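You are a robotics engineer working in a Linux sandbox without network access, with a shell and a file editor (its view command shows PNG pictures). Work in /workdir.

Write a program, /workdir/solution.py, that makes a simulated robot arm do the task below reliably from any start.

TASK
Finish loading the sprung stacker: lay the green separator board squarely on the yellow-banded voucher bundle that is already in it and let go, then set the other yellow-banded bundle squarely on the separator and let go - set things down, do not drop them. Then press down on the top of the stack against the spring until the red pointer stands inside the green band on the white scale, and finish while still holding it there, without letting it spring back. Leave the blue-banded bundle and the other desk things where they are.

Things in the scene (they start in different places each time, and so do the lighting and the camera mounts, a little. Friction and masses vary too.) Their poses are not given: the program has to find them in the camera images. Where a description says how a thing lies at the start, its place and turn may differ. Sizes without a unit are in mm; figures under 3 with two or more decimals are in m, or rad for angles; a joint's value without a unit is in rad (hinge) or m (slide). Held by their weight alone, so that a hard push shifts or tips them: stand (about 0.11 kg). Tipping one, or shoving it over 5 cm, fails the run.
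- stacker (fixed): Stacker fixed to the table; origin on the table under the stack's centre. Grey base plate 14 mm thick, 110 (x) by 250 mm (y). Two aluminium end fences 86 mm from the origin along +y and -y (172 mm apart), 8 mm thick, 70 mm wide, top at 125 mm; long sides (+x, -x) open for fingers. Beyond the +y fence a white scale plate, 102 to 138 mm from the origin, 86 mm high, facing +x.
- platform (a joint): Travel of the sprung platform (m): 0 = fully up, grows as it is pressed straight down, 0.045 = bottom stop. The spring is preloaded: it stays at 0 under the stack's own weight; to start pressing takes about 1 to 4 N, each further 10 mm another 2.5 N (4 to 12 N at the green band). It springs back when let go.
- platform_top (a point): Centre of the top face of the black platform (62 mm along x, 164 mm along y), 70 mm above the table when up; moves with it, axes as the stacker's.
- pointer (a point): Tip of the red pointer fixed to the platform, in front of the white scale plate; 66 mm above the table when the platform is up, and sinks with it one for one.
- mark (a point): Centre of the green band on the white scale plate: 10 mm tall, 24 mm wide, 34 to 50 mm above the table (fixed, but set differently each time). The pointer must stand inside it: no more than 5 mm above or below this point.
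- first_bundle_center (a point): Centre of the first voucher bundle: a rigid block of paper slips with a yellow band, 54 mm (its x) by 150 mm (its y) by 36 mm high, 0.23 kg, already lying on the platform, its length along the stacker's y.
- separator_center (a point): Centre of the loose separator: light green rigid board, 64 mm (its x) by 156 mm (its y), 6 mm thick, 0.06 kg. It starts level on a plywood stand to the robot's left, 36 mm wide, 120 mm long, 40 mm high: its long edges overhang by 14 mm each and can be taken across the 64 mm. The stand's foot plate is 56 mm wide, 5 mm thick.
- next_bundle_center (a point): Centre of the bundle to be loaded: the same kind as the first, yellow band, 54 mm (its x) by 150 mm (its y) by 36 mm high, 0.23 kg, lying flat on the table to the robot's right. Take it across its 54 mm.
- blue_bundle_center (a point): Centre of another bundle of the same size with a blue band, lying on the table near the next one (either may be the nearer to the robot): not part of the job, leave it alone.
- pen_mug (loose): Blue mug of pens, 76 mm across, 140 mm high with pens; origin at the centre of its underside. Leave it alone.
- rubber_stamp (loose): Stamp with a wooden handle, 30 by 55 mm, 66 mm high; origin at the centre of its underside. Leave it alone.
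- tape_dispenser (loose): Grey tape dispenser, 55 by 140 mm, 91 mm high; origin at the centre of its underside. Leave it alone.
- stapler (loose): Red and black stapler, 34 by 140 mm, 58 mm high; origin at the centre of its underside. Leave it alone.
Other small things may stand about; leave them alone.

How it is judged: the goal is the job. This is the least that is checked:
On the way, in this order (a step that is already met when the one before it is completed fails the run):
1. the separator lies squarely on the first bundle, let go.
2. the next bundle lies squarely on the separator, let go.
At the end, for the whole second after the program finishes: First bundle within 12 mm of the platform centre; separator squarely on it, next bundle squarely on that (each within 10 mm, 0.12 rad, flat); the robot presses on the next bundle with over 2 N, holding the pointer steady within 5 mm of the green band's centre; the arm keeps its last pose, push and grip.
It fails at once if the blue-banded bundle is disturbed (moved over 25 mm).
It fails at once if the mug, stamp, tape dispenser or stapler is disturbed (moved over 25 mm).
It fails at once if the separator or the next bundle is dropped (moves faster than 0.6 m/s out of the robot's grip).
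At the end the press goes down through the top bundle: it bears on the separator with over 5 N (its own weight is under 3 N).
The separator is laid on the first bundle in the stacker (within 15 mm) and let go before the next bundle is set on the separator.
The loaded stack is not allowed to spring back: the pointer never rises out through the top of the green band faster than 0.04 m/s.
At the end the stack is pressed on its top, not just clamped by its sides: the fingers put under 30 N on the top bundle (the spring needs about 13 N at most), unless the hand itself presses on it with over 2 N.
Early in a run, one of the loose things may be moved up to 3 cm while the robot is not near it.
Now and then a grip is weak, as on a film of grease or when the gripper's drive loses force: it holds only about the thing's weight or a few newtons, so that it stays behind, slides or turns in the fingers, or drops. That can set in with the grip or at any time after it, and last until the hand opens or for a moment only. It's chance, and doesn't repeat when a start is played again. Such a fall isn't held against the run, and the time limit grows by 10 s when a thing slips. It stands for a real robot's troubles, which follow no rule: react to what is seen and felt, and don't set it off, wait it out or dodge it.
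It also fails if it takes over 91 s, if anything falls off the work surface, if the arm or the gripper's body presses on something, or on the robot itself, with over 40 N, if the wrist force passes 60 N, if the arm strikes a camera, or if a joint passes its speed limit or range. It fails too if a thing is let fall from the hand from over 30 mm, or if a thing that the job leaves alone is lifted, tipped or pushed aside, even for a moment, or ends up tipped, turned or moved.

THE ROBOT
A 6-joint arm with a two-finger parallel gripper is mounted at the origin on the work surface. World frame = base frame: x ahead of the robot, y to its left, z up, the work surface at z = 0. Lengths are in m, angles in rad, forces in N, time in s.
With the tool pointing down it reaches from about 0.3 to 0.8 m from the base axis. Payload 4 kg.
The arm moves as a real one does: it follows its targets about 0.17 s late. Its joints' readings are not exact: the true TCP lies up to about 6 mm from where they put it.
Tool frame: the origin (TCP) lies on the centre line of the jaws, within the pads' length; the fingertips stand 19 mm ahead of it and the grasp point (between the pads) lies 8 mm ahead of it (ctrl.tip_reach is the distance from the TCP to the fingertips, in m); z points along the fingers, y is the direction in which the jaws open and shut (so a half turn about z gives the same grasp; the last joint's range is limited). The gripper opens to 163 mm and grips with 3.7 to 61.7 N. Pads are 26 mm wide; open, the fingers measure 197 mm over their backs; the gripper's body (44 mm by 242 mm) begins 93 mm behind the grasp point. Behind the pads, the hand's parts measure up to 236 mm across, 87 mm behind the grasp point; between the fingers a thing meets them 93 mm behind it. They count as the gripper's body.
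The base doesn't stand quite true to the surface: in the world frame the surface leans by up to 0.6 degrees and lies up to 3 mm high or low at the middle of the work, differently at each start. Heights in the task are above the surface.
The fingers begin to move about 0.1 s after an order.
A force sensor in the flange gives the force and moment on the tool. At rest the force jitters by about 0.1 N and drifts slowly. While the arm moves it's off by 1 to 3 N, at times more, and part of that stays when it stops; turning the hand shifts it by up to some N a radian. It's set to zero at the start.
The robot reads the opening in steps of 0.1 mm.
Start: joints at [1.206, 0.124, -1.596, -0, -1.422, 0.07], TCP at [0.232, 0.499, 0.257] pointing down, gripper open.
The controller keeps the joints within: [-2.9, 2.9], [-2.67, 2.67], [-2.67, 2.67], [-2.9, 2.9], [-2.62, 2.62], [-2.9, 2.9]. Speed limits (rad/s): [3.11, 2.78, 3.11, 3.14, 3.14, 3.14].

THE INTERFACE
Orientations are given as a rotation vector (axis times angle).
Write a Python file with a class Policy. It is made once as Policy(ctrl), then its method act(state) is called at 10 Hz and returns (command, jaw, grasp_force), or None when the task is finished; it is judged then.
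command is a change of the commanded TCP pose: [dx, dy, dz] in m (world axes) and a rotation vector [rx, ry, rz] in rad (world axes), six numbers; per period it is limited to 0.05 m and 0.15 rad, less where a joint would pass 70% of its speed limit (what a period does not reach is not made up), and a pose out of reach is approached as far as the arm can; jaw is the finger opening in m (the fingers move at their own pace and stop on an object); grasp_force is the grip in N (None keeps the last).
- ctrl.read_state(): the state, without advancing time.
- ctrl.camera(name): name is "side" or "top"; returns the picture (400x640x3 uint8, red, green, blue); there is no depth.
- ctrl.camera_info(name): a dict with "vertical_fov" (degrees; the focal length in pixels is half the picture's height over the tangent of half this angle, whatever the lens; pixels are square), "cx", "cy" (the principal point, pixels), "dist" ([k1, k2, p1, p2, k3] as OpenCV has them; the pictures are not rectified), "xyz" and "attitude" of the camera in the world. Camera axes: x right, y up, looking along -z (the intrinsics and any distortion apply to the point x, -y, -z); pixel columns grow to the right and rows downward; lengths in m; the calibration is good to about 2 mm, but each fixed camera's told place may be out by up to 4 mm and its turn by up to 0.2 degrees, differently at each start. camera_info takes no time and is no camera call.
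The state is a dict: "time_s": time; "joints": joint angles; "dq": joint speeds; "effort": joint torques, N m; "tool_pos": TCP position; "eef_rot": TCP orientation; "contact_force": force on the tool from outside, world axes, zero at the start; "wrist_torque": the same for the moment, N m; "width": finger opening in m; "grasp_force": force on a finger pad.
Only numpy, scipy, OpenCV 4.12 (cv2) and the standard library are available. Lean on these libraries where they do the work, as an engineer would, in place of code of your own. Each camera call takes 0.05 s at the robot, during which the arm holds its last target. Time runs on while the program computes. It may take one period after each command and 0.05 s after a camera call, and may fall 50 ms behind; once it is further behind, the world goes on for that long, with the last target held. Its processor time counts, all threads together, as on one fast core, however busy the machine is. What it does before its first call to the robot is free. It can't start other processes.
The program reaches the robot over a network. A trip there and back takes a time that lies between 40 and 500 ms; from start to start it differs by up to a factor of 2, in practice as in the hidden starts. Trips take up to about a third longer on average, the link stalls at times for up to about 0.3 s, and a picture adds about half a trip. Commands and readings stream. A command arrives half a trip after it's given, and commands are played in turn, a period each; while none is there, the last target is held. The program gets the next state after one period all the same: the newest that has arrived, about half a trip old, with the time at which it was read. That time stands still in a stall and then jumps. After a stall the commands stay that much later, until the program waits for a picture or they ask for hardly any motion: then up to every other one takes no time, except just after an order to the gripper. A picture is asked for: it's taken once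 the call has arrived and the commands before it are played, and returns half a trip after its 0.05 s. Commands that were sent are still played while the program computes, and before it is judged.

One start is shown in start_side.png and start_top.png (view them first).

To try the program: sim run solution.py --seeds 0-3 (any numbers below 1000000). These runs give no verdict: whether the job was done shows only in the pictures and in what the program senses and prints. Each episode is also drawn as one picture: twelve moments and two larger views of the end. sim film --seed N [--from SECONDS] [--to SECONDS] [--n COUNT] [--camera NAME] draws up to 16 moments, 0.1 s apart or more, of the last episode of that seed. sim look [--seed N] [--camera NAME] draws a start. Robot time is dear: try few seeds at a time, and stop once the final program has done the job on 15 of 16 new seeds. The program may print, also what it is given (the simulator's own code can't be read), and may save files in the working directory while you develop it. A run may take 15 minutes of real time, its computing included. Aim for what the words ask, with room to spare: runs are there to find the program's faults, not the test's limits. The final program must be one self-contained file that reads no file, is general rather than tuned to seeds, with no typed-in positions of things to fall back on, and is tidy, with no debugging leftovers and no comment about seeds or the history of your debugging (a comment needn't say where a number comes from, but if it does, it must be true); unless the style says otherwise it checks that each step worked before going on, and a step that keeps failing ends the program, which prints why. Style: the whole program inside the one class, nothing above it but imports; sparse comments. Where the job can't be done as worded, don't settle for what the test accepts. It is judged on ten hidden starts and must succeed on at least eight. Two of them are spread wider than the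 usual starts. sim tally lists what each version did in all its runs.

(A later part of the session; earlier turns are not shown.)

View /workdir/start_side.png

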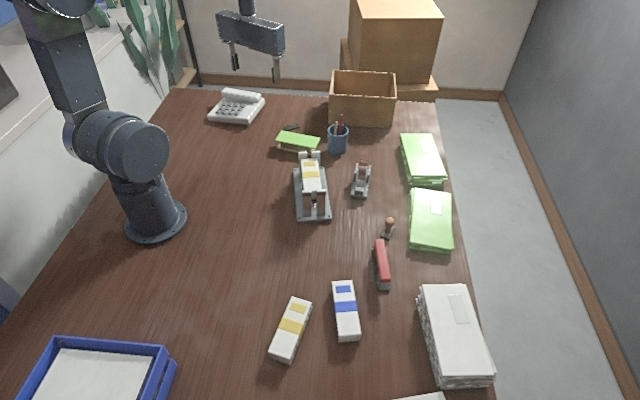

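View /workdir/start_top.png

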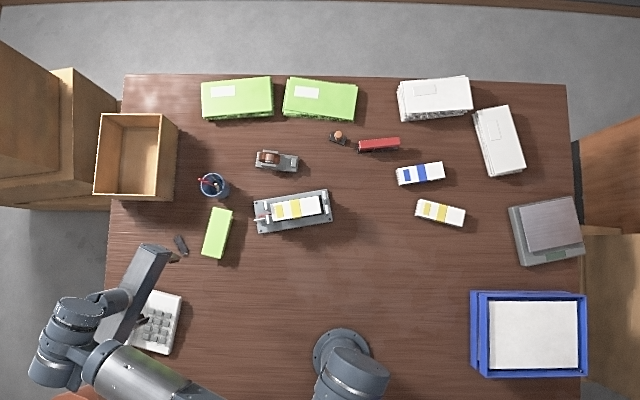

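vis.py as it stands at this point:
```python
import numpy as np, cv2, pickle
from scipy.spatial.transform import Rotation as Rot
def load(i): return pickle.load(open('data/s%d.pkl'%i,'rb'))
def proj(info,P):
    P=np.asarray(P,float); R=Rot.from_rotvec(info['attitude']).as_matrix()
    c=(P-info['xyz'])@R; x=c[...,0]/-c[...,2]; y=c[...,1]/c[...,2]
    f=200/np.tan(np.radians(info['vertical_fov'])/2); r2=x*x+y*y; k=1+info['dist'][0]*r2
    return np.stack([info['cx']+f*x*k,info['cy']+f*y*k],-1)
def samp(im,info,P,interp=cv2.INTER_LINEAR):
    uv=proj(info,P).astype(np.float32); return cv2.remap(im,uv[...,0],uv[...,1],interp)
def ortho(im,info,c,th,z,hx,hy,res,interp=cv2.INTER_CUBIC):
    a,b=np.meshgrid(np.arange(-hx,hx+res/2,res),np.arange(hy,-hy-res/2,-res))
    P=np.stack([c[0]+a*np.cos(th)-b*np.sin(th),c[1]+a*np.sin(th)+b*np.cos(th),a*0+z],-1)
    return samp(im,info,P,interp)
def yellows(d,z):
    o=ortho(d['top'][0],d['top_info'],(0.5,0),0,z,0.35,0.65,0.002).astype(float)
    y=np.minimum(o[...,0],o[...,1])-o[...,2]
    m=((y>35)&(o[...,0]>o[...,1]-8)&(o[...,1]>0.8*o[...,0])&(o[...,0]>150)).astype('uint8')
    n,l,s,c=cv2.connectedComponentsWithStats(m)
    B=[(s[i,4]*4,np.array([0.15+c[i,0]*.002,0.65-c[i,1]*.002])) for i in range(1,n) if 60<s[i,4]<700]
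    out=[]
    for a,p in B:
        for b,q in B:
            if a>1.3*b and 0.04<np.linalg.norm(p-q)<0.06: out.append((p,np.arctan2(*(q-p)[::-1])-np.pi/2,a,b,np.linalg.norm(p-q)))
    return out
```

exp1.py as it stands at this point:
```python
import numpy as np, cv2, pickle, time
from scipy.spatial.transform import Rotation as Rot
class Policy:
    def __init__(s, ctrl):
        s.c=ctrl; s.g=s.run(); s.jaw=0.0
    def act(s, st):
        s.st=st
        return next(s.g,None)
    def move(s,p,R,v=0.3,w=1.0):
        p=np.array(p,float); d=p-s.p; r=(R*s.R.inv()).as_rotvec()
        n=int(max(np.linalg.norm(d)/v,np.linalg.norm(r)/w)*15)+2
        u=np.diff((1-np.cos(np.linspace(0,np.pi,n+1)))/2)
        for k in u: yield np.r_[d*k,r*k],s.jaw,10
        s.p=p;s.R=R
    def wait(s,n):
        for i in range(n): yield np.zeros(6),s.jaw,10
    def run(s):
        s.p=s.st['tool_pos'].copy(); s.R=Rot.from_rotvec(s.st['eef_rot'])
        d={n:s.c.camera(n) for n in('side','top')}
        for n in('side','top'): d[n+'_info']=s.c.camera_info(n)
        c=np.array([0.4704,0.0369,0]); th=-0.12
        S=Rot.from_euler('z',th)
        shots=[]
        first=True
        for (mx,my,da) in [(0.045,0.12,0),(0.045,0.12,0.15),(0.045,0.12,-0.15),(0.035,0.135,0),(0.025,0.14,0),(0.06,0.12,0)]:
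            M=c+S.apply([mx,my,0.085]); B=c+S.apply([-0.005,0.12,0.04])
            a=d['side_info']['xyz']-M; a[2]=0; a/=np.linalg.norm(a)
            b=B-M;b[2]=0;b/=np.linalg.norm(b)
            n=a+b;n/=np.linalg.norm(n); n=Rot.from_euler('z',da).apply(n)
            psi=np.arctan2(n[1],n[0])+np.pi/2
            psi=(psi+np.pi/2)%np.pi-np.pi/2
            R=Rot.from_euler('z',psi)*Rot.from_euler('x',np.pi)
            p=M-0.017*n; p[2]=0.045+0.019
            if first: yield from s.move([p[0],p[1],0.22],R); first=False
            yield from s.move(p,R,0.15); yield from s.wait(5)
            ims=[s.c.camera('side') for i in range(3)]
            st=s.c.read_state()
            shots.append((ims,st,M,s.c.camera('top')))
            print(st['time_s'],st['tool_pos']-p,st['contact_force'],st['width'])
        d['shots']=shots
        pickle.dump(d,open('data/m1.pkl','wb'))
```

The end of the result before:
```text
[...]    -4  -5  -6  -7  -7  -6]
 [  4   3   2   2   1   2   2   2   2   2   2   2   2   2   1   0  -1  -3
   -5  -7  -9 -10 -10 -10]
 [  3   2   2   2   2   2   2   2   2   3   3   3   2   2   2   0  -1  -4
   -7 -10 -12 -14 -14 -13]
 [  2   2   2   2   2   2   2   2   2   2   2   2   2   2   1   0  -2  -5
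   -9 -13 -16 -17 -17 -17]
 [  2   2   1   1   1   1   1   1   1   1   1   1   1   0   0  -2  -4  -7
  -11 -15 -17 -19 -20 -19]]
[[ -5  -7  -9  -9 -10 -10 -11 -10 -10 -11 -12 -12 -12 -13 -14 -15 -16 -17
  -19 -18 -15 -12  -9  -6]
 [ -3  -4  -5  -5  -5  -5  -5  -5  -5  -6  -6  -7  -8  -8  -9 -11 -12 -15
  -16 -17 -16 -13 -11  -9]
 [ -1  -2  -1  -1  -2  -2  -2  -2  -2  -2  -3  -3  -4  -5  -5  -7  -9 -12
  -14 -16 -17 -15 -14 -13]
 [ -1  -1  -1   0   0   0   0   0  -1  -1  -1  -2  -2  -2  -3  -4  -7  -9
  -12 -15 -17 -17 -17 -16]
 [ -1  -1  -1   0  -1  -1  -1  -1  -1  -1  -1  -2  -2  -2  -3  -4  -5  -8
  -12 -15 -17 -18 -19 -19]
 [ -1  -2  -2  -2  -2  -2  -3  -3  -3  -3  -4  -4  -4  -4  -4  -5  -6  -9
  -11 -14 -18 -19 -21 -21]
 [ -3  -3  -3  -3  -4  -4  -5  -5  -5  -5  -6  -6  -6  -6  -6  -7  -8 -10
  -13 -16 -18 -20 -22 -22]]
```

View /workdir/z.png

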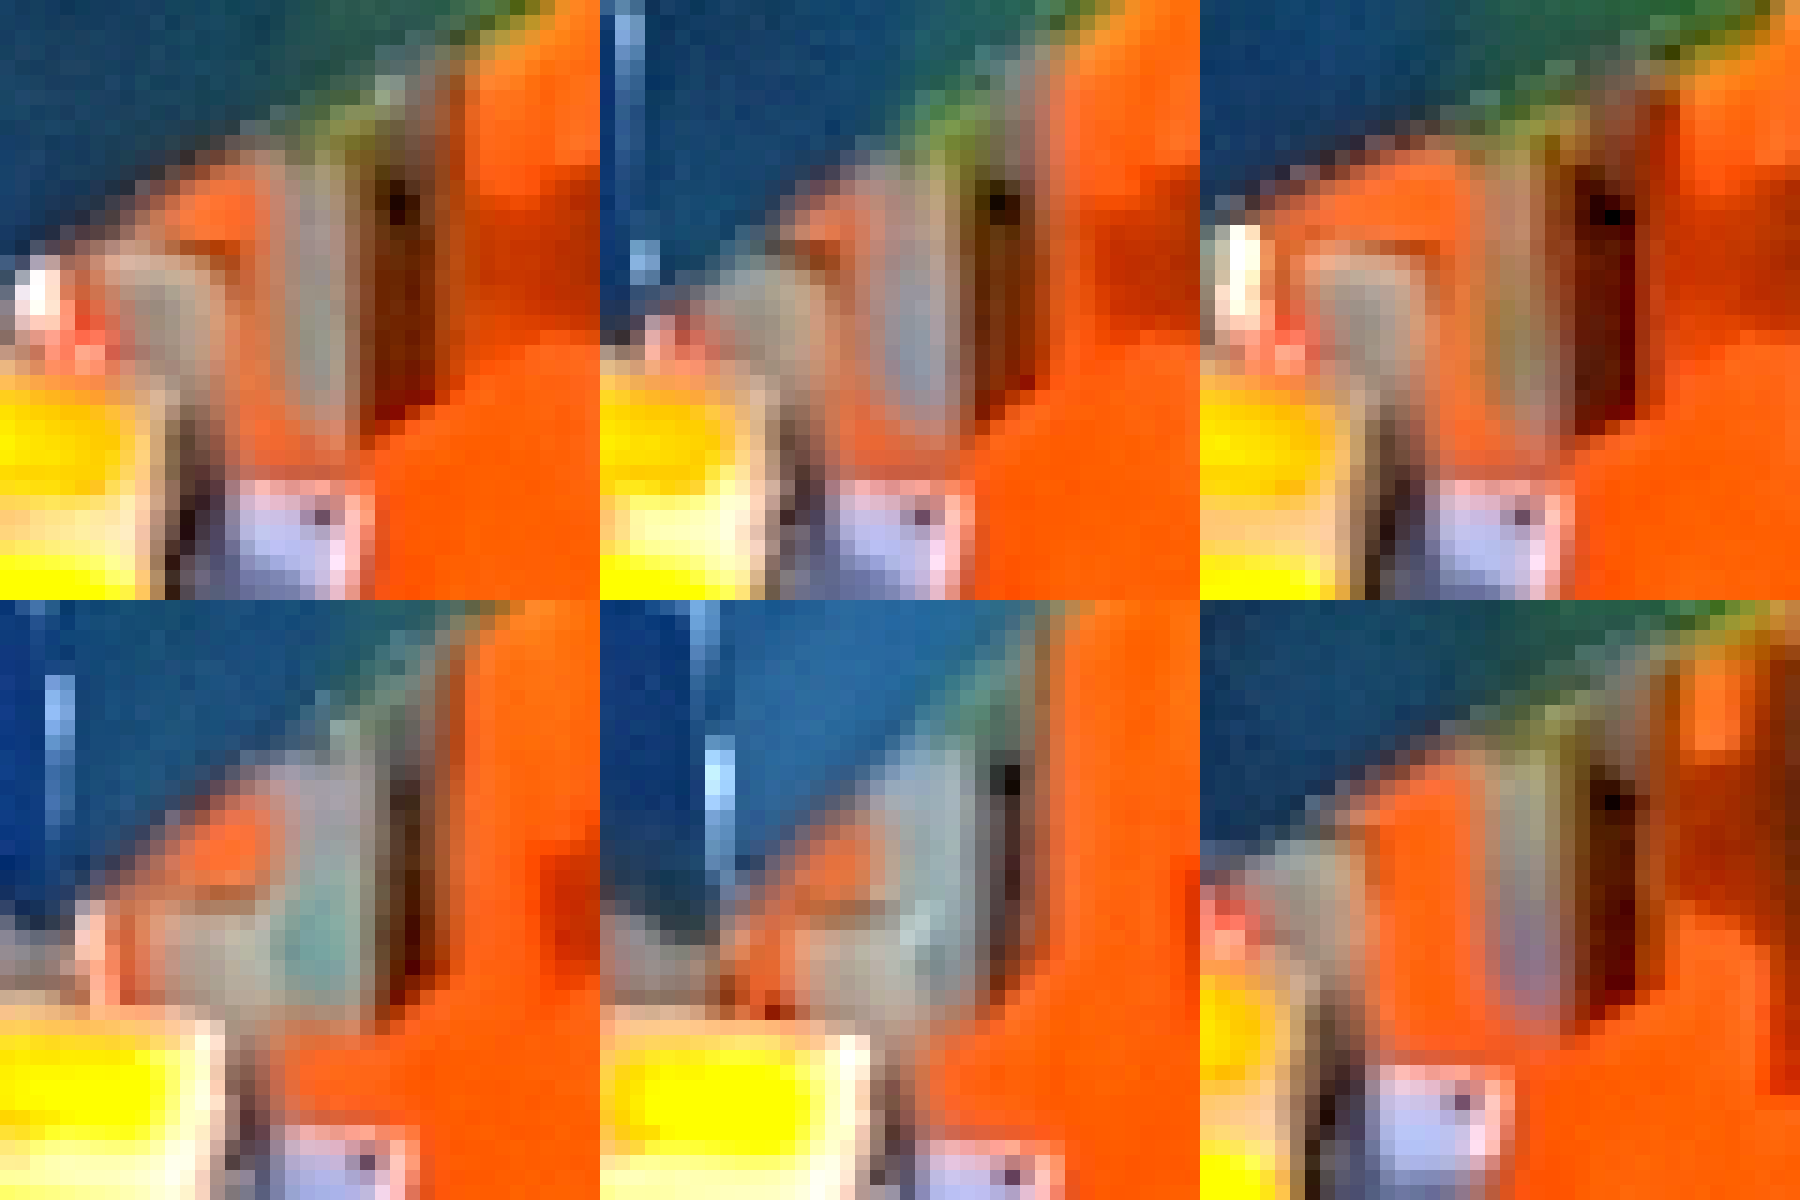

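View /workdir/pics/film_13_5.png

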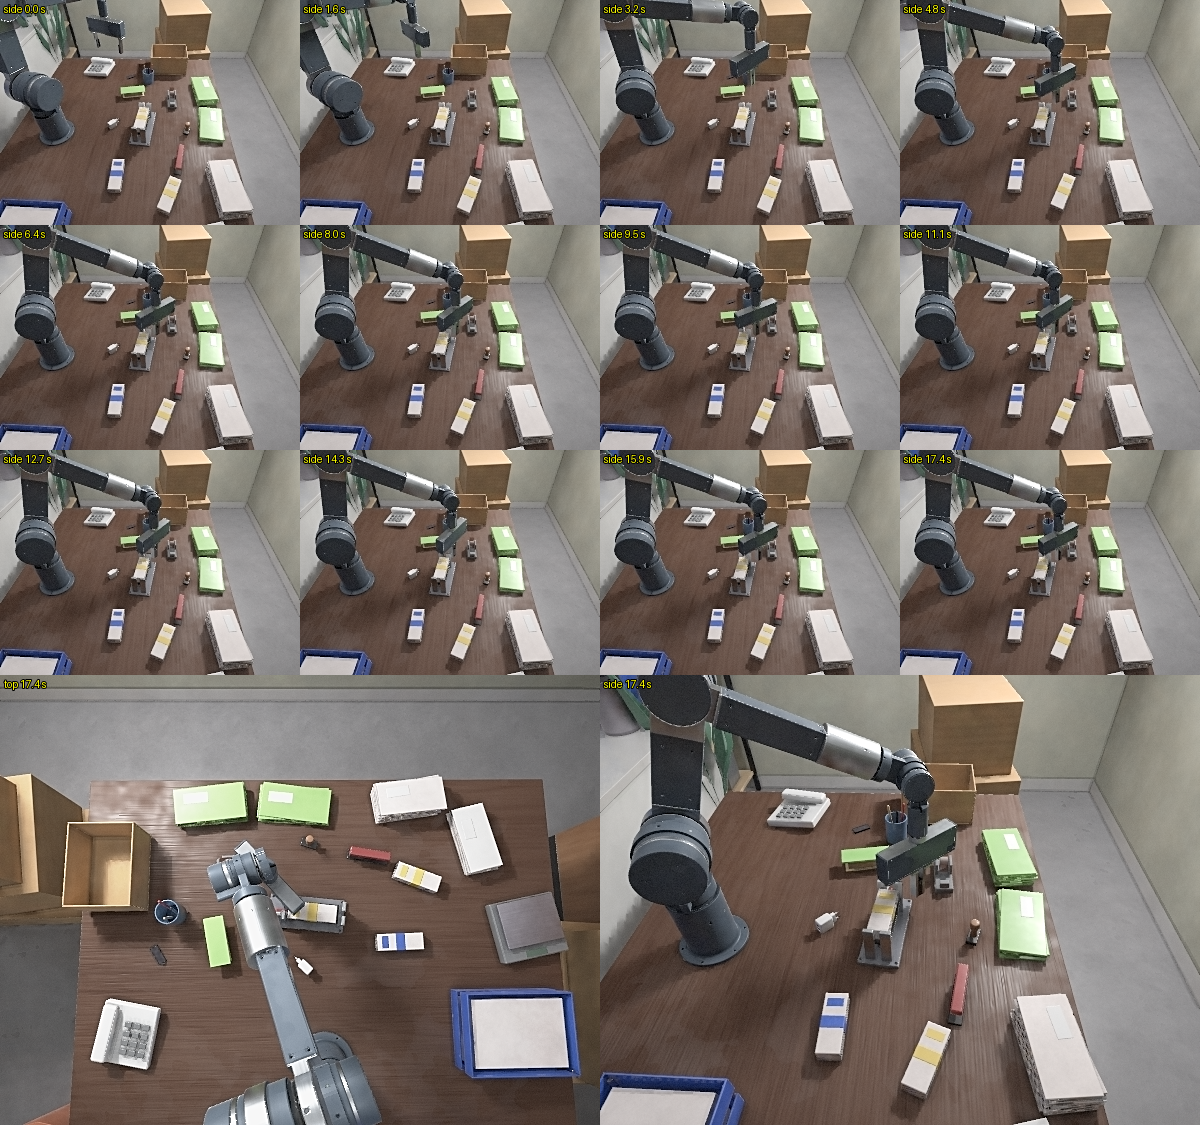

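```bash
cd /workdir; cat >> vis.py <<'E'
from scipy.optimize import least_squares
from scipy.ndimage import gaussian_filter1d
def place(pose,L):
    L=np.asarray(L,float);c,s=np.cos(pose[2]),np.sin(pose[2])
    return np.stack([pose[0]+c*L[...,0]-s*L[...,1],pose[1]+s*L[...,0]+c*L[...,1],L[...,2]],-1)
def rect(hx,hy,z,cx=0,cy=0,sides='xXyY',step=0.004,inset=0.003):
    E=[]
    for k in sides:
        sg=1 if k.isupper() else -1
        if k in 'xX':
            for t in np.linspace(-hy+inset,hy-inset,max(1,int(2*(hy-inset)/step)+1)): E.append([cx+sg*hx,cy+t,z,sg,0,0])
        else:
            for t in np.linspace(-hx+inset,hx-inset,max(1,int(2*(hx-inset)/step)+1)): E.append([cx+t,cy+sg*hy,z,0,sg,0])
    return np.array(E)
def fit(ch,info,E,pose,reach=(0.008,0.005,0.004)):
    pose=np.array(pose,float)
    for r in reach:
        t=np.arange(-r,r+1e-6,0.0005)
        L=E[:,None,:3]+t[None,:,None]*E[:,None,3:]
        pr=samp(ch,info,place(pose,L),cv2.INTER_CUBIC)
        g=-gaussian_filter1d(pr,3,axis=1,order=1,mode='nearest')
        k=g.argmax(1); st=g.max(1); ok=(k>0)&(k<len(t)-1)&(st>0.5)
        off=t[k]
        A=np.c_[E[:,3:5],E[:,0]*E[:,4]-E[:,1]*E[:,3],np.ones(len(E))]
        w=np.minimum(st/np.median(st[ok]),1)*ok
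        x=least_squares(lambda x:np.r_[w*(A@x-off),x[3]*0.5]*1e3,np.zeros(4),loss='cauchy',f_scale=1.0,x_scale=[1e-3,1e-3,1e-2,1e-3]).x
        pose=np.r_[place(pose,[x[0],x[1],0])[:2],pose[2]+x[2]]
    return pose,np.mean(ok&(abs(A@x-off)<0.0015)),x[3]
def rel(a,b):
    d=np.array(b)-a;c,s=np.cos(a[2]),np.sin(a[2]);return np.array([(c*d[0]+s*d[1])*1e3,(-s*d[0]+c*d[1])*1e3,d[2]*1e3]).round(1)
E
cat > t1.py <<'E'
from vis import *
np.set_printoptions(suppress=True,linewidth=200)
P={};acc={}
for i in range(12):
    d=load(i)
    a=[o for o in yellows(d,0.106) if o[0][1]>-0.15][0]; p0=np.r_[a[0],a[1]]
    im=d['top'][0].astype('float32'); g=im.mean(-1); I=d['top_info']
    b,qb,gb=fit(g,I,rect(.027,.075,.106),p0)
    F=np.vstack([rect(.013,.004,.125,sx*.022,sy*.090,step=0.002,inset=0.002) for sx in(-1,1) for sy in (-1,1)])
    f,qf,gf=fit(g,I,F,b)
    p,qp,gp=fit(im[...,2],I,rect(.055,.125,.014),b)
    gs=d['side'][0].astype('float32')
    fs,qfs,_=fit(gs.mean(-1),d['side_info'],F,f,(0.012,0.006,0.004))
    print(i,f.round(4),'b',rel(f,b),round(qb,2),round(gb*1e3,1),'f',round(qf,2),round(gf*1e3,1),'p',rel(f,p),round(qp,2),round(gp*1e3,1),'side',rel(f,fs),round(qfs,2))
    P[i]=f
    for z in (.014,.066,.086,.125):
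        acc.setdefault(z,[]).append(ortho(im,I,place(f,[0,.1,0]),f[2],z,0.06,0.06,0.0002))
pickle.dump(P,open('data/poses.pkl','wb'))
a=[np.clip(np.mean(v,0),0,255).astype('uint8')[...,::-1].copy() for v in acc.values()]
for im in a:
    for k in range(0,601,50):
        for j in range(0,601,50): cv2.circle(im,(k,j),1+(k==300 or j==300),(255,0,0),-1)
cv2.imwrite('z.png',np.vstack([np.hstack(a[:2]),np.hstack(a[2:])]))
E
python3 t1.py
```

View /workdir/z.png

```text
0 [ 0.6417 -0.1028 -0.2417] b [  0.2   3.4 -22.4] 0.94 0.6 f 0.87 0.2 p [-0.9 10.1 -3.3] 0.67 0.5 side [-4.5 -1.4  0.9] 0.93
1 [ 0.603  -0.0294  0.2259] b [ 0.5 -2.5  2.5] 0.99 0.2 f 0.82 0.0 p [-0.8  2.3 -1.8] 0.72 -0.3 side [  2.   -4.6 -10.7] 0.39
2 [ 0.5048  0.0543 -0.2069] b [-2.1  2.1 -7.2] 0.94 0.6 f 0.7 1.1 p [-0.2  7.2  1.5] 0.72 -0.6 side [-1.1 -0.2  7.1] 0.91
3 [ 0.5857 -0.0535  0.0408] b [ 2.1 -2.9  0.4] 1.0 0.7 f 0.77 1.0 p [1.6 3.1 0.6] 0.7 -0.5 side [ 1.2 -3.1  1.7] 0.95
4 [ 0.6721  0.0234 -0.2091] b [ 2.2  0.4 -3.1] 0.95 0.4 f 0.84 0.2 p [ 0.7  3.  -1. ] 0.66 1.4 side [0.1 2.3 2.5] 0.98
5 [ 0.4732  0.0332 -0.1118] b [ -3.3   3.6 -10.1] 1.0 0.1 f 0.78 0.4 p [-0.7  6.5 -0.3] 0.68 -0.4 side [ 0.5 -2.  10.9] 0.63
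6 [ 0.5846  0.0779 -0.0619] b [-0.7 -1.9 35.8] 0.76 0.9 f 0.98 -0.3 p [-1.4  4.2  4.7] 0.54 0.2 side [ 1.1  3.7 -5. ] 0.83
7 [ 0.5679 -0.073  -0.1373] b [ 2.2  0.1 -9.3] 0.97 0.7 f 0.88 0.5 p [-1.   6.4 -5. ] 0.72 -1.3 side [-1.4  2.1  5.4] 0.93
8 [0.5358 0.0865 0.1386] b [-2.4  0.7 -4.9] 1.0 0.5 f 0.75 1.0 p [-0.4  5.9  3.7] 0.74 -0.8 side [-1.1 -3.7 -1.2] 0.95
9 [0.4958 0.0697 0.1354] b [ -4.    0.8 -15.2] 1.0 0.2 f 0.71 1.0 p [-2.   5.2 -0.1] 0.66 -0.2 side [-8.6 -0.1  8.7] 0.89
10 [ 0.4953  0.0062 -0.1827] b [-1.8  3.7 -1.7] 0.98 0.6 f 0.81 0.8 p [-1.9  6.2  4.5] 0.69 -0.7 side [-4.1  8.2  8. ] 0.91
11 [ 0.5428 -0.0919 -0.2346] b [ 3.1  1.3 -2.1] 0.96 0.9 f 0.73 0.7 p [-0.7  5.5 -3.9] 0.72 -1.3 side [4.8 1.  1. ] 0.99
```

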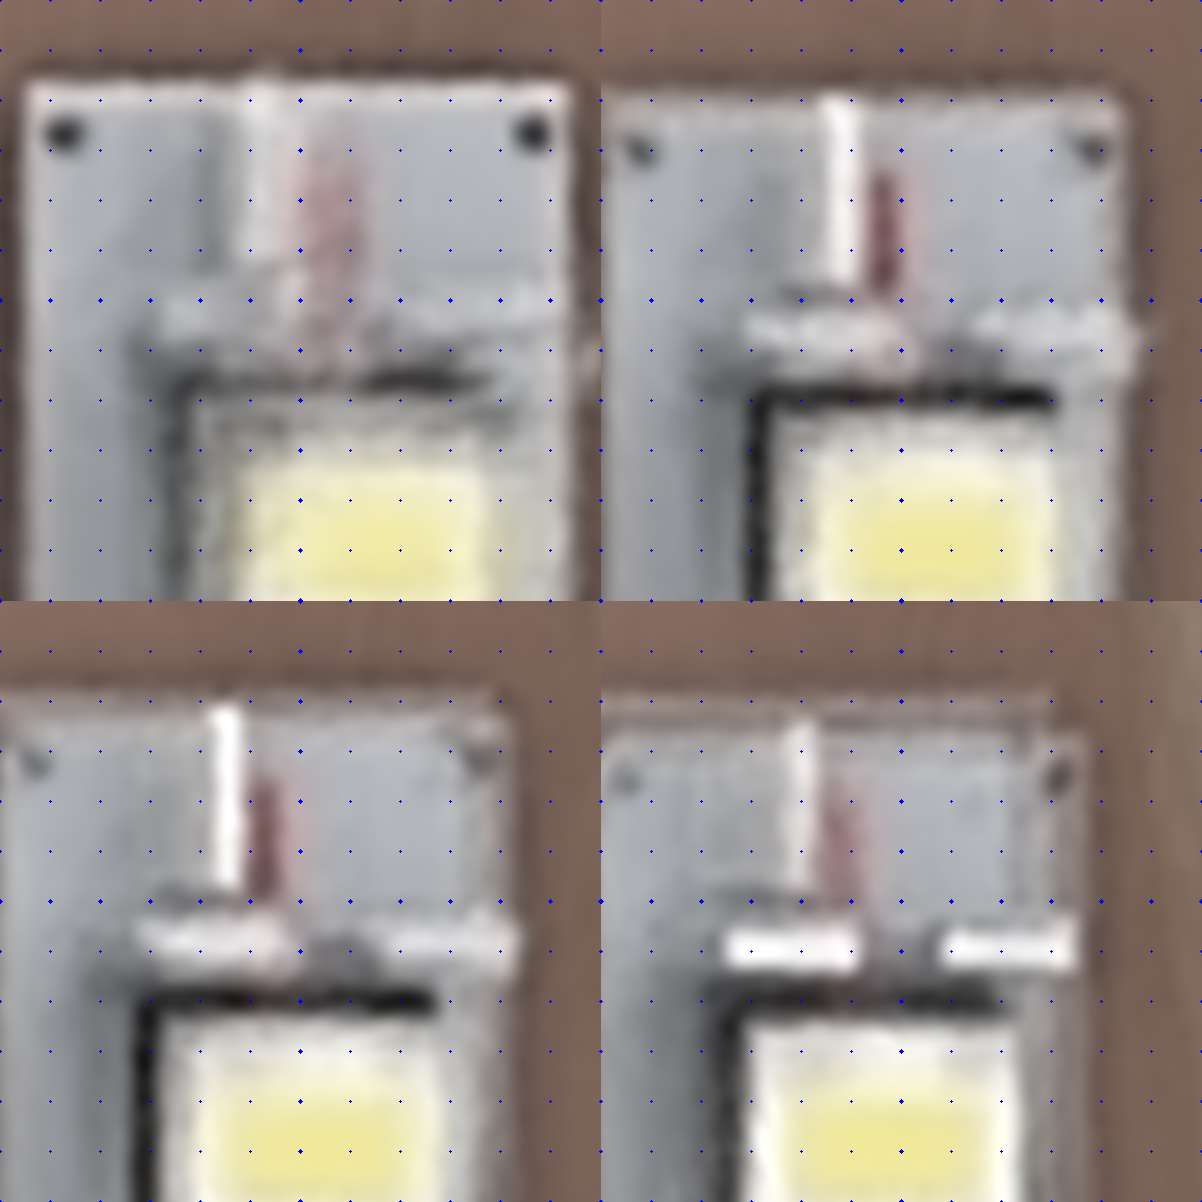

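```bash
cd /workdir; python3 - <<'E'
t=open('exp1.py').read()
head=t[:t.index("        c=np.array([0.4704")]
open('head.txt','w').write(head)
open('exp2.py','w').write(head+'''
        c=np.array([0.4732,0.0332,0]); S=Rot.from_euler('z',-0.1118)
        shots=[]
        def shot(M,cam):
            yield from s.wait(4)
            ims=[s.c.camera(cam) for i in range(2)]
            st=s.c.read_state(); shots.append((ims,st,M,cam)); print(st['time_s'],st['contact_force'],st['joints'])
        un=lambda v:v/np.linalg.norm(v)
        first=True
        for (cam,face,m,tilt,depth) in [('side','b',(.042,.125),0,.02),('side','b',(.042,.125),.25,.02),('side','b',(.042,.125),.45,.02),('side','b',(.04,.14),.35,.02),('side','s',(.046,.125),.45,.02),('top','s',(.012,.128),.45,.012),('top','s',(.012,.128),.6,.012)]:
            B=c+S.apply([-0.013,0.12,0.042]); M=c+S.apply([*m,0.06])
            a=un(d[cam+'_info']['xyz']-M)
            best=min(((abs(np.arcsin(un(a+un(B-[M[0],M[1],z]))[2])-tilt),z) for z in np.arange(0.03,0.15,0.001)))
            M[2]=best[1]; n=un(a+un(B-M))
            z=un(np.array([0,0,-1])+n*n[2])
            if face=='b':
                y=n; R=Rot.from_matrix(np.c_[np.cross(y,z),y,z]); off=0.017
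            else:
                R=Rot.from_matrix(np.c_[n,np.cross(z,n),z]); off=0.013
            R2=R*Rot.from_euler('z',np.pi)
            if (R2*s.R.inv()).magnitude()<(R*s.R.inv()).magnitude(): R=R2
            p=M-off*n+z*(depth-0.019)
            print(cam,face,M[2],n)
            if first: yield from s.move([p[0],p[1],0.22],R); first=False
            if face=='s':
                yield from s.move(s.p+[0.01,0,0.12],s.R,0.3); yield from s.move(p+[0.01,0,0.12],R,0.3)
            yield from s.move(p,R,0.2)
            yield from shot(M,cam)
        yield from s.move(s.p+[0.01,0,0.2],s.R,0.3)
        s.jaw=0.02
        M=np.array([0.57,-0.43,0.58])
        yield from s.move(M,Rot.from_euler('z',-0.7)*Rot.from_euler('x',np.pi),0.4)
        yield from shot(M,'side')
        yield from s.move(M,Rot.from_euler('z',-1.57)*Rot.from_euler('x',np.pi),0.4)
        yield from shot(M,'side')
        d['shots']=shots
        pickle.dump(d,open('data/m2.pkl','wb'))
''')
E
cat > show.py <<'E'
from vis import *
import sys
d=pickle.load(open(sys.argv[1],'rb'))
a=[];b=[]
for ims,st,M,cam in d['shots']:
    r=18 if M[2]<0.3 else 90
    u,v=proj(d[cam+'_info'],M).round().astype(int); im=cv2.copyMakeBorder(np.mean(ims,0),100,100,100,100,0)[100+v-r:100+v+r,100+u-r:100+u+r,::-1]
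    g=im.mean(-1,keepdims=True); e=np.clip((g+(im-g)*6)*1.3,0,255).astype('uint8')
    a.append(np.vstack([cv2.resize(x,(360,360),interpolation=cv2.INTER_NEAREST) for x in (im.astype('uint8'),e)]))
while len(a)%5: a.append(a[0]*0)
cv2.imwrite('z.png',np.vstack([np.hstack(a[i:i+5]) for i in range(0,len(a),5)]))
E
sim run exp2.py --seeds 5; python3 show.py data/m2.pkl
```

View /workdir/z.png

```text
seed 5: ran (29.84 s)
  peaks (forces smoothed over 0.04 s; joint_speed as a share of its limit): {'wrist_N': 1.5, 'joint_speed': 0.5}
  printed:
    side b 0.09400000000000006 [-0.69554582 -0.71847589 -0.00289942]
    4.75 [-2.71152314 -4.08917366  0.2738555 ] [ 0.36358136  0.29990056 -1.72960494  0.00287474 -1.1099822  -2.01016253]
    side b 0.06600000000000003 [-0.75489224 -0.60897562  0.24348798]
    6.1917 [-1.01276309 -2.38703072  0.44387685] [ 0.39866165  0.53648599 -1.51576618 -0.0676675  -1.3265204  -1.82640865]
    side b 0.048000000000000015 [-0.72398574 -0.53585997  0.43439468]
    7.5417 [ 0.22359457 -0.9359669   0.22245638] [ 0.41346379  0.73950616 -1.31438694 -0.09503124 -1.52682545 -1.76863078]
    side b 0.05300000000000002 [-0.6424762  -0.68623551  0.34103541]
    8.8833 [-0.66583941 -1.85392177  0.88760046] [ 0.45686332  0.63782575 -1.42881487 -0.12108531 -1.40336463 -1.8918035 ]
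    side s 0.048000000000000015 [-0.72539939 -0.5300732   0.4391106 ]
    13.9333 [ 2.87666545 -4.94242011  1.03404655] [ 0.6370958   0.69495795 -1.41082773 -0.08505582 -1.47855156 -2.87340627]
    top s 0.058000000000000024 [-0.87554234 -0.21198933  0.43414991]
    17.4667 [ 1.57205406 -5.07946349  0.59846616] [ 0.58394862  0.62371389 -1.46149341  0.06128705 -1.49704059 -2.5779498 ]
    top s 0.049000000000000016 [-0.80695544 -0.19189554  0.55856872]
    20.6 [ 3.36960318 -4.85585411  0.94231631] [ 0.5628331   0.764945   -1.31885672  0.09454422 -1.63649382 -2.60536268]
    26.1417 [ 2.15407975 -8.31745254 -0.25322375] [ 2.18132026 -1.29441204 -1.91513242 -0.46891921 -2.47910299 -2.89899399]
    28.4917 [-1.08090295 -7.34073932 -0.35984256] [ 2.25542941 -1.18884829 -1.92579122 -0.35638832 -2.61471028 -1.86981957]
seed 5 drawn, picture: /workdir/pics/film_14_5.png
1 run
```

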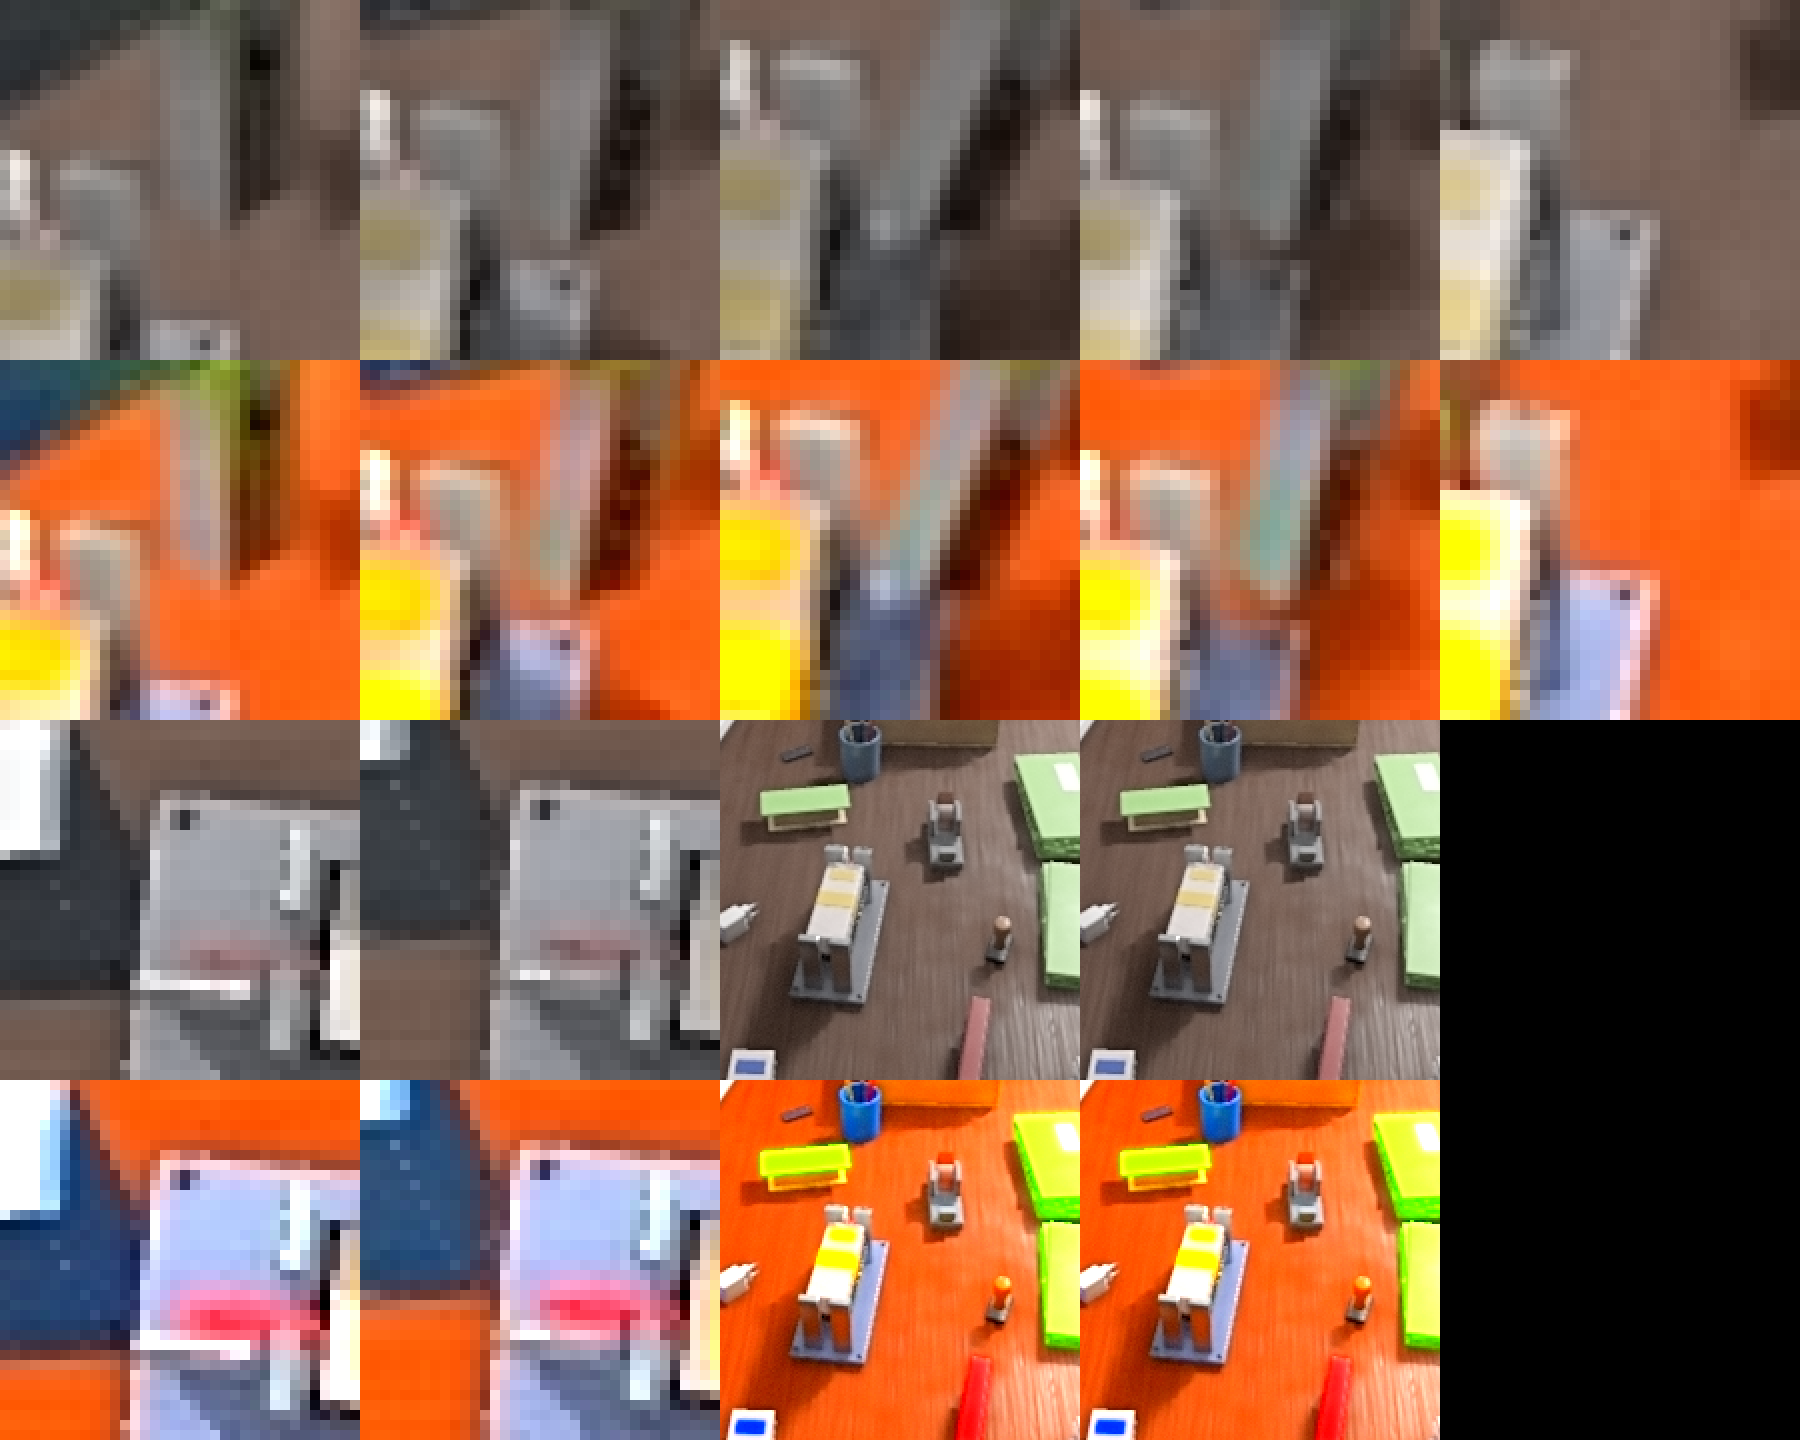

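```bash
cd /workdir; cat > t2.py <<'E'
from vis import *
np.set_printoptions(suppress=True,linewidth=250,precision=1)
d=pickle.load(open('data/m2.pkl','rb'));I=d['side_info']
a=[]
for ims,st,M,cam in d['shots'][:4]:
    R=Rot.from_rotvec(st['eef_rot']).as_matrix(); im=np.mean(ims,0).astype('float32')
    sg=np.sign(R[:,1]@(I['xyz']-M))
    u,v=np.meshgrid(np.arange(-.04,.04,.0004),np.arange(-.1,.04,.0004))
    P=st['tool_pos']+sg*.017*R[:,1]+u[...,None]*R[:,0]+v[...,None]*R[:,2]
    o=samp(im,I,P,cv2.INTER_CUBIC)
    g=o.mean(-1,keepdims=True)
    a.append(np.hstack([o*1.5,(g+(o-g)*6)*1.3]))
    c=o[::10,90:110].mean(1); print('z',P[::10,100,2]*1e3);print('G',c[:,1]);print('G-R',c[:,1]-c[:,0]);print('G-B',c[:,1]-c[:,2])
top=np.clip(np.hstack(a),0,255).astype('uint8')
PP=pickle.load(open('data/poses.pkl','rb'));b=[]
for i in range(12):
    d=load(i);f=PP[i]
    o=ortho(d['top'][0],d['top_info'],place(f,[0.05,.15,0]),f[2],.04,.2,.2,.001)[:400,:400].copy()
    cv2.rectangle(o,(180,170),(230,220),(255,255,0));b.append(o)
cv2.imwrite('z.png',np.vstack([top]+[np.hstack(b[i:i+4]) for i in (0,4,8)])[...,::-1])
E
python3 t2.py
```

View /workdir/z.png

```text
z [193.9 189.9 185.9 181.9 177.9 173.9 169.9 165.9 161.9 157.9 153.9 149.9 145.9 141.9 137.9 133.9 129.9 125.9 121.9 117.9 113.9 109.9 105.9 101.9  97.9  93.9  89.9  85.9  81.9  77.9  73.9  69.9  65.9  61.9  57.9]
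G [ 61.2  60.5  59.7  56.9  58.1  61.3  64.3  66.1  80.5  92.7 107.2 111.9 115.1 116.  117.1 119.4 123.7 126.9 121.9 119.3 121.6 123.3 123.2 119.1 116.3 115.7 117.3 115.7 111.  104.3 101.7 100.5 100.1  99.2  99.3]
G-R [  8.3   7.8   7.5   7.    6.8   5.8   4.3   3.5   2.    0.5  -0.8  -2.2  -3.   -3.5  -4.2  -4.   -4.1  -4.2  -4.4  -4.5  -4.5  -4.3  -4.5  -4.7  -4.4  -5.3  -7.   -9.2 -12.1 -15.1 -17.6 -19.9 -21.  -21.5 -21.8]
G-B [ 6.8  6.6  6.1  5.8  6.2  6.6  7.2  8.7  8.6  8.1  6.8  4.9  3.5  2.9  2.2  2.   1.9  1.8  1.8  1.5  1.2  1.2  0.7  0.5  0.7  1.   2.1  3.7  5.   6.6  8.   8.8  9.6 10.  10.2]
z [163.2 159.3 155.4 151.5 147.6 143.8 139.9 136.  132.1 128.2 124.4 120.5 116.6 112.7 108.8 105.  101.1  97.2  93.3  89.4  85.6  81.7  77.8  73.9  70.   66.2  62.3  58.4  54.5  50.6  46.8  42.9  39.   35.1  31.2]
G [ 58.1  57.7  54.6  56.9  60.7  61.5  63.8  63.5  77.3  95.3 106.3 109.9 111.6 116.2 121.7 125.  126.9 127.2 125.  123.5 122.9 122.  118.1 118.1 115.4 114.5 115.8 115.6 113.8 104.6  96.4  92.1 108.2 144.2 151.1]
G-R [  7.9   6.8   6.3   4.4   2.6   0.5  -2.   -3.6  -4.5  -5.1  -5.5  -5.2  -4.9  -5.   -5.   -5.2  -5.   -5.3  -5.2  -4.9  -4.6  -3.5  -2.9  -2.   -1.4  -1.1  -1.7  -3.3  -6.   -8.9 -11.5 -11.4  -9.2  -5.9  -3.1]
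G-B [ 4.6  3.7  3.1  2.7  3.9  5.9  7.3  8.2  7.1  5.1  3.   1.4  0.8  0.3 -0.2 -0.  -0.2 -0.1  0.3  0.8  1.3  1.7  2.   2.2  2.7  2.8  3.1  3.5  4.3  5.3  5.1  4.1  2.1 -0.5 -2.8]
z [138.7 135.1 131.5 127.9 124.3 120.6 117.  113.4 109.8 106.2 102.6  99.   95.4  91.8  88.2  84.6  81.   77.4  73.8  70.2  66.6  63.   59.4  55.8  52.2  48.6  45.   41.3  37.7  34.1  30.5  26.9  23.3  19.7  16.1]
G [ 53.4  53.8  52.8  69.2  63.2  56.5  83.9 106.4 109.  112.9 117.5 118.2 118.5 121.7 123.3 122.5 123.  123.  122.6 123.3 125.6 124.8 125.4 124.8 121.9 119.  116.5 113.6 117.  132.7 141.7 126.1  97.6  81.3  75.1]
G-R [ 6.4  6.1  4.7  2.6  0.3 -1.8 -2.5 -2.6 -2.3 -2.  -2.1 -1.8 -2.3 -2.3 -2.1 -2.1 -1.8 -1.6 -1.4 -0.9 -0.1 -0.   0.5  0.8  1.1  1.6  1.5  1.6  1.6  1.2  1.   0.9  0.8  0.9  1. ]
G-B [ 3.4  2.9  3.   4.5  6.3  8.   8.2  6.2  3.8  1.6  0.7  0.2  0.  -0.1 -0.  -0.1  0.2  0.1  0.4  1.   1.3  1.6  1.6  1.6  1.2  1.1  0.6  0.  -0.5 -1.9 -2.7 -3.3 -3.5 -3.8 -3.7]
z [147.2 143.4 139.7 135.9 132.2 128.4 124.6 120.9 117.1 113.4 109.6 105.8 102.1  98.3  94.6  90.8  87.   83.3  79.5  75.8  72.   68.2  64.5  60.7  56.9  53.2  49.4  45.7  41.9  38.1  34.4  30.6  26.9  23.1  19.3]
G [ 60.2  59.6  54.8  57.5  77.1  66.1  61.1  62.9  82.5  96.   98.5 104.1 112.2 119.  122.1 123.3 125.3 125.1 123.3 120.9 118.7 120.  117.5 117.1 115.6 116.2 117.8 115.8 109.2  86.   80.5  81.4  86.3  95.   95.9]
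G-R [  7.1   6.5   5.6   4.2   1.8  -0.4  -2.   -2.9  -2.7  -2.5  -1.5  -1.7  -1.3  -1.   -0.8  -0.3  -0.3   0.6   1.1   1.7   2.2   2.6   3.1   3.5   3.5   3.2   2.3  -0.   -3.8  -7.7 -10.6 -10.7  -8.5  -5.2  -2.4]
G-B [ 4.3  4.1  4.1  5.   6.1  7.5  7.7  6.   3.2  0.8 -0.6 -1.5 -1.2 -1.7 -1.8 -1.6 -1.4 -0.9 -0.4  0.5  1.   1.2  2.2  1.9  1.9  1.8  2.3  2.8  3.4  4.6  5.   4.2  2.1  0.2 -1.9]
```

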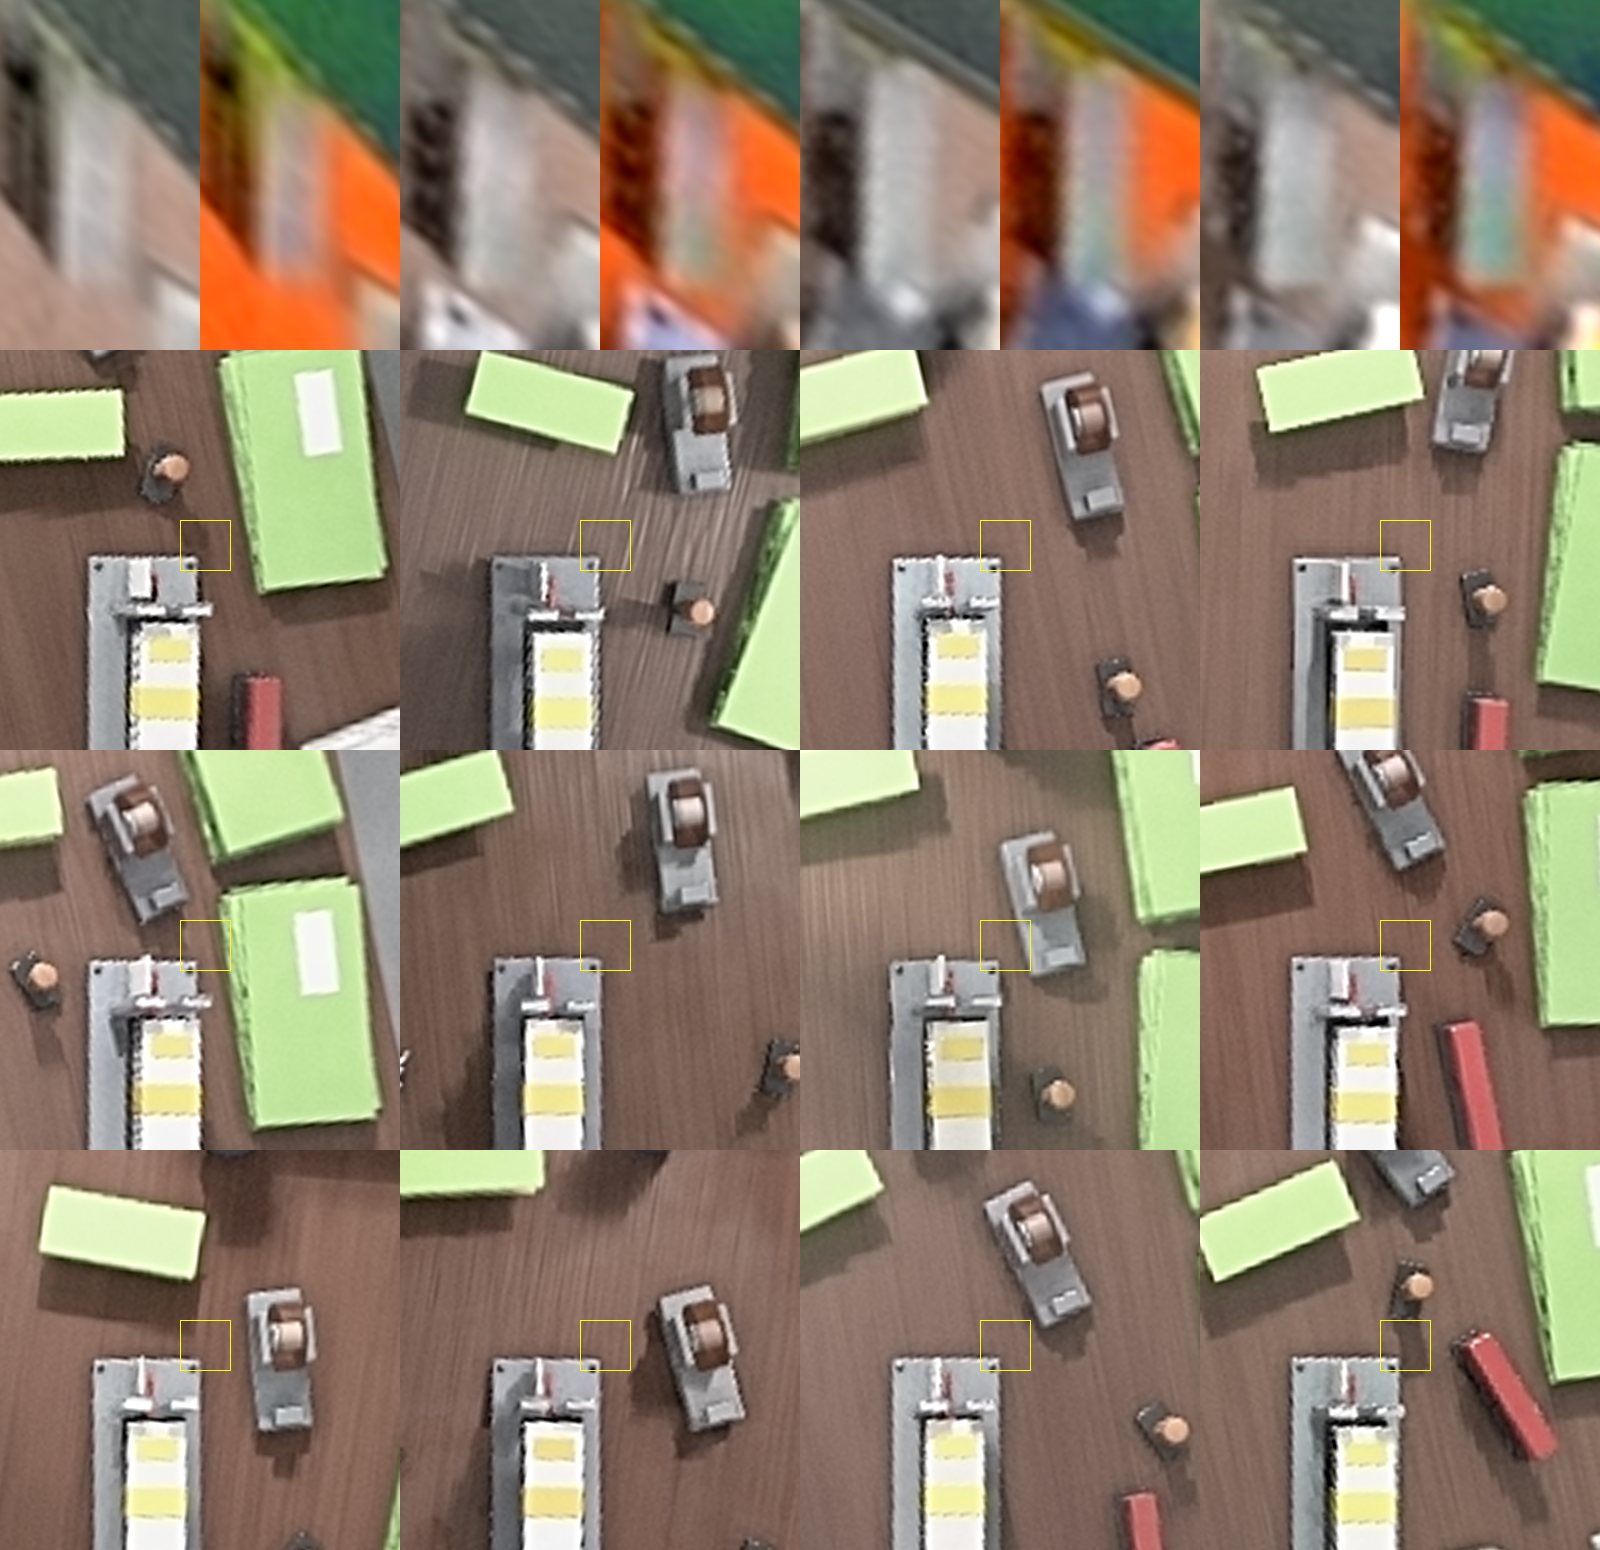

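```bash
cd /workdir; cat > kin.py <<'E'
from vis import *
S=[s[1] for f in('m1','m2') for s in pickle.load(open('data/%s.pkl'%f,'rb'))['shots']]
S.append(dict(joints=np.array([1.20629832,1.24340525e-01,-1.59600664,4.918e-05,-1.42180087,7.02942653e-02]),tool_pos=np.array([0.23162129,0.49876571,0.25719434]),eef_rot=np.array([2.64805189,1.68984951,-7.46e-04])))
def fk(q,x,s4=1):
    R=Rot.from_euler('z',q[0]); p=np.array([0,0,x[0]])+R.apply([x[7],x[4],0])
    R=R*Rot.from_euler('y',q[1]); p=p+R.apply([0,0,x[1]])
    R=R*Rot.from_euler('y',-q[2]); p=p+R.apply([x[5],0,x[2]])
    R=R*Rot.from_euler('z',s4*q[3]); p=p+R.apply([0,x[6],0]); R=R*Rot.from_euler('y',-q[4]); p=p+R.apply([0,0,x[3]])
    return p,R*Rot.from_euler('z',q[5]+np.pi)
for s4 in(1,-1):
    r=least_squares(lambda x:np.concatenate([fk(s['joints'],x,s4)[0]-s['tool_pos'] for s in S]),[.2,.4,.4,.3,0,0,0,0])
    print(r.x.round(4),abs(r.fun).max(),[round((fk(s['joints'],r.x,s4)[1].inv()*Rot.from_rotvec(s['eef_rot'])).magnitude(),3) for s in S])
E
python3 kin.py
```

```text
[ 0.2974  0.362   0.5095  0.3235  0.0154  0.     -0.054   0.    ] 5.11926601109991e-09 [0.0, 0.0, 0.0, 0.0, 0.0, 0.0, 0.0, 0.0, 0.0, 0.0, 0.0, 0.0, 0.0, 0.0, 0.0, 0.0]
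[ 0.018   0.093   0.4241  0.0765 -0.239  -0.2682  0.1866  0.0257] 0.06475478603340748 [0.004, 0.004, 0.004, 0.004, 0.003, 0.003, 0.006, 0.135, 0.19, 0.242, 0.17, 0.123, 0.189, 0.938, 0.713, 0.0]
```

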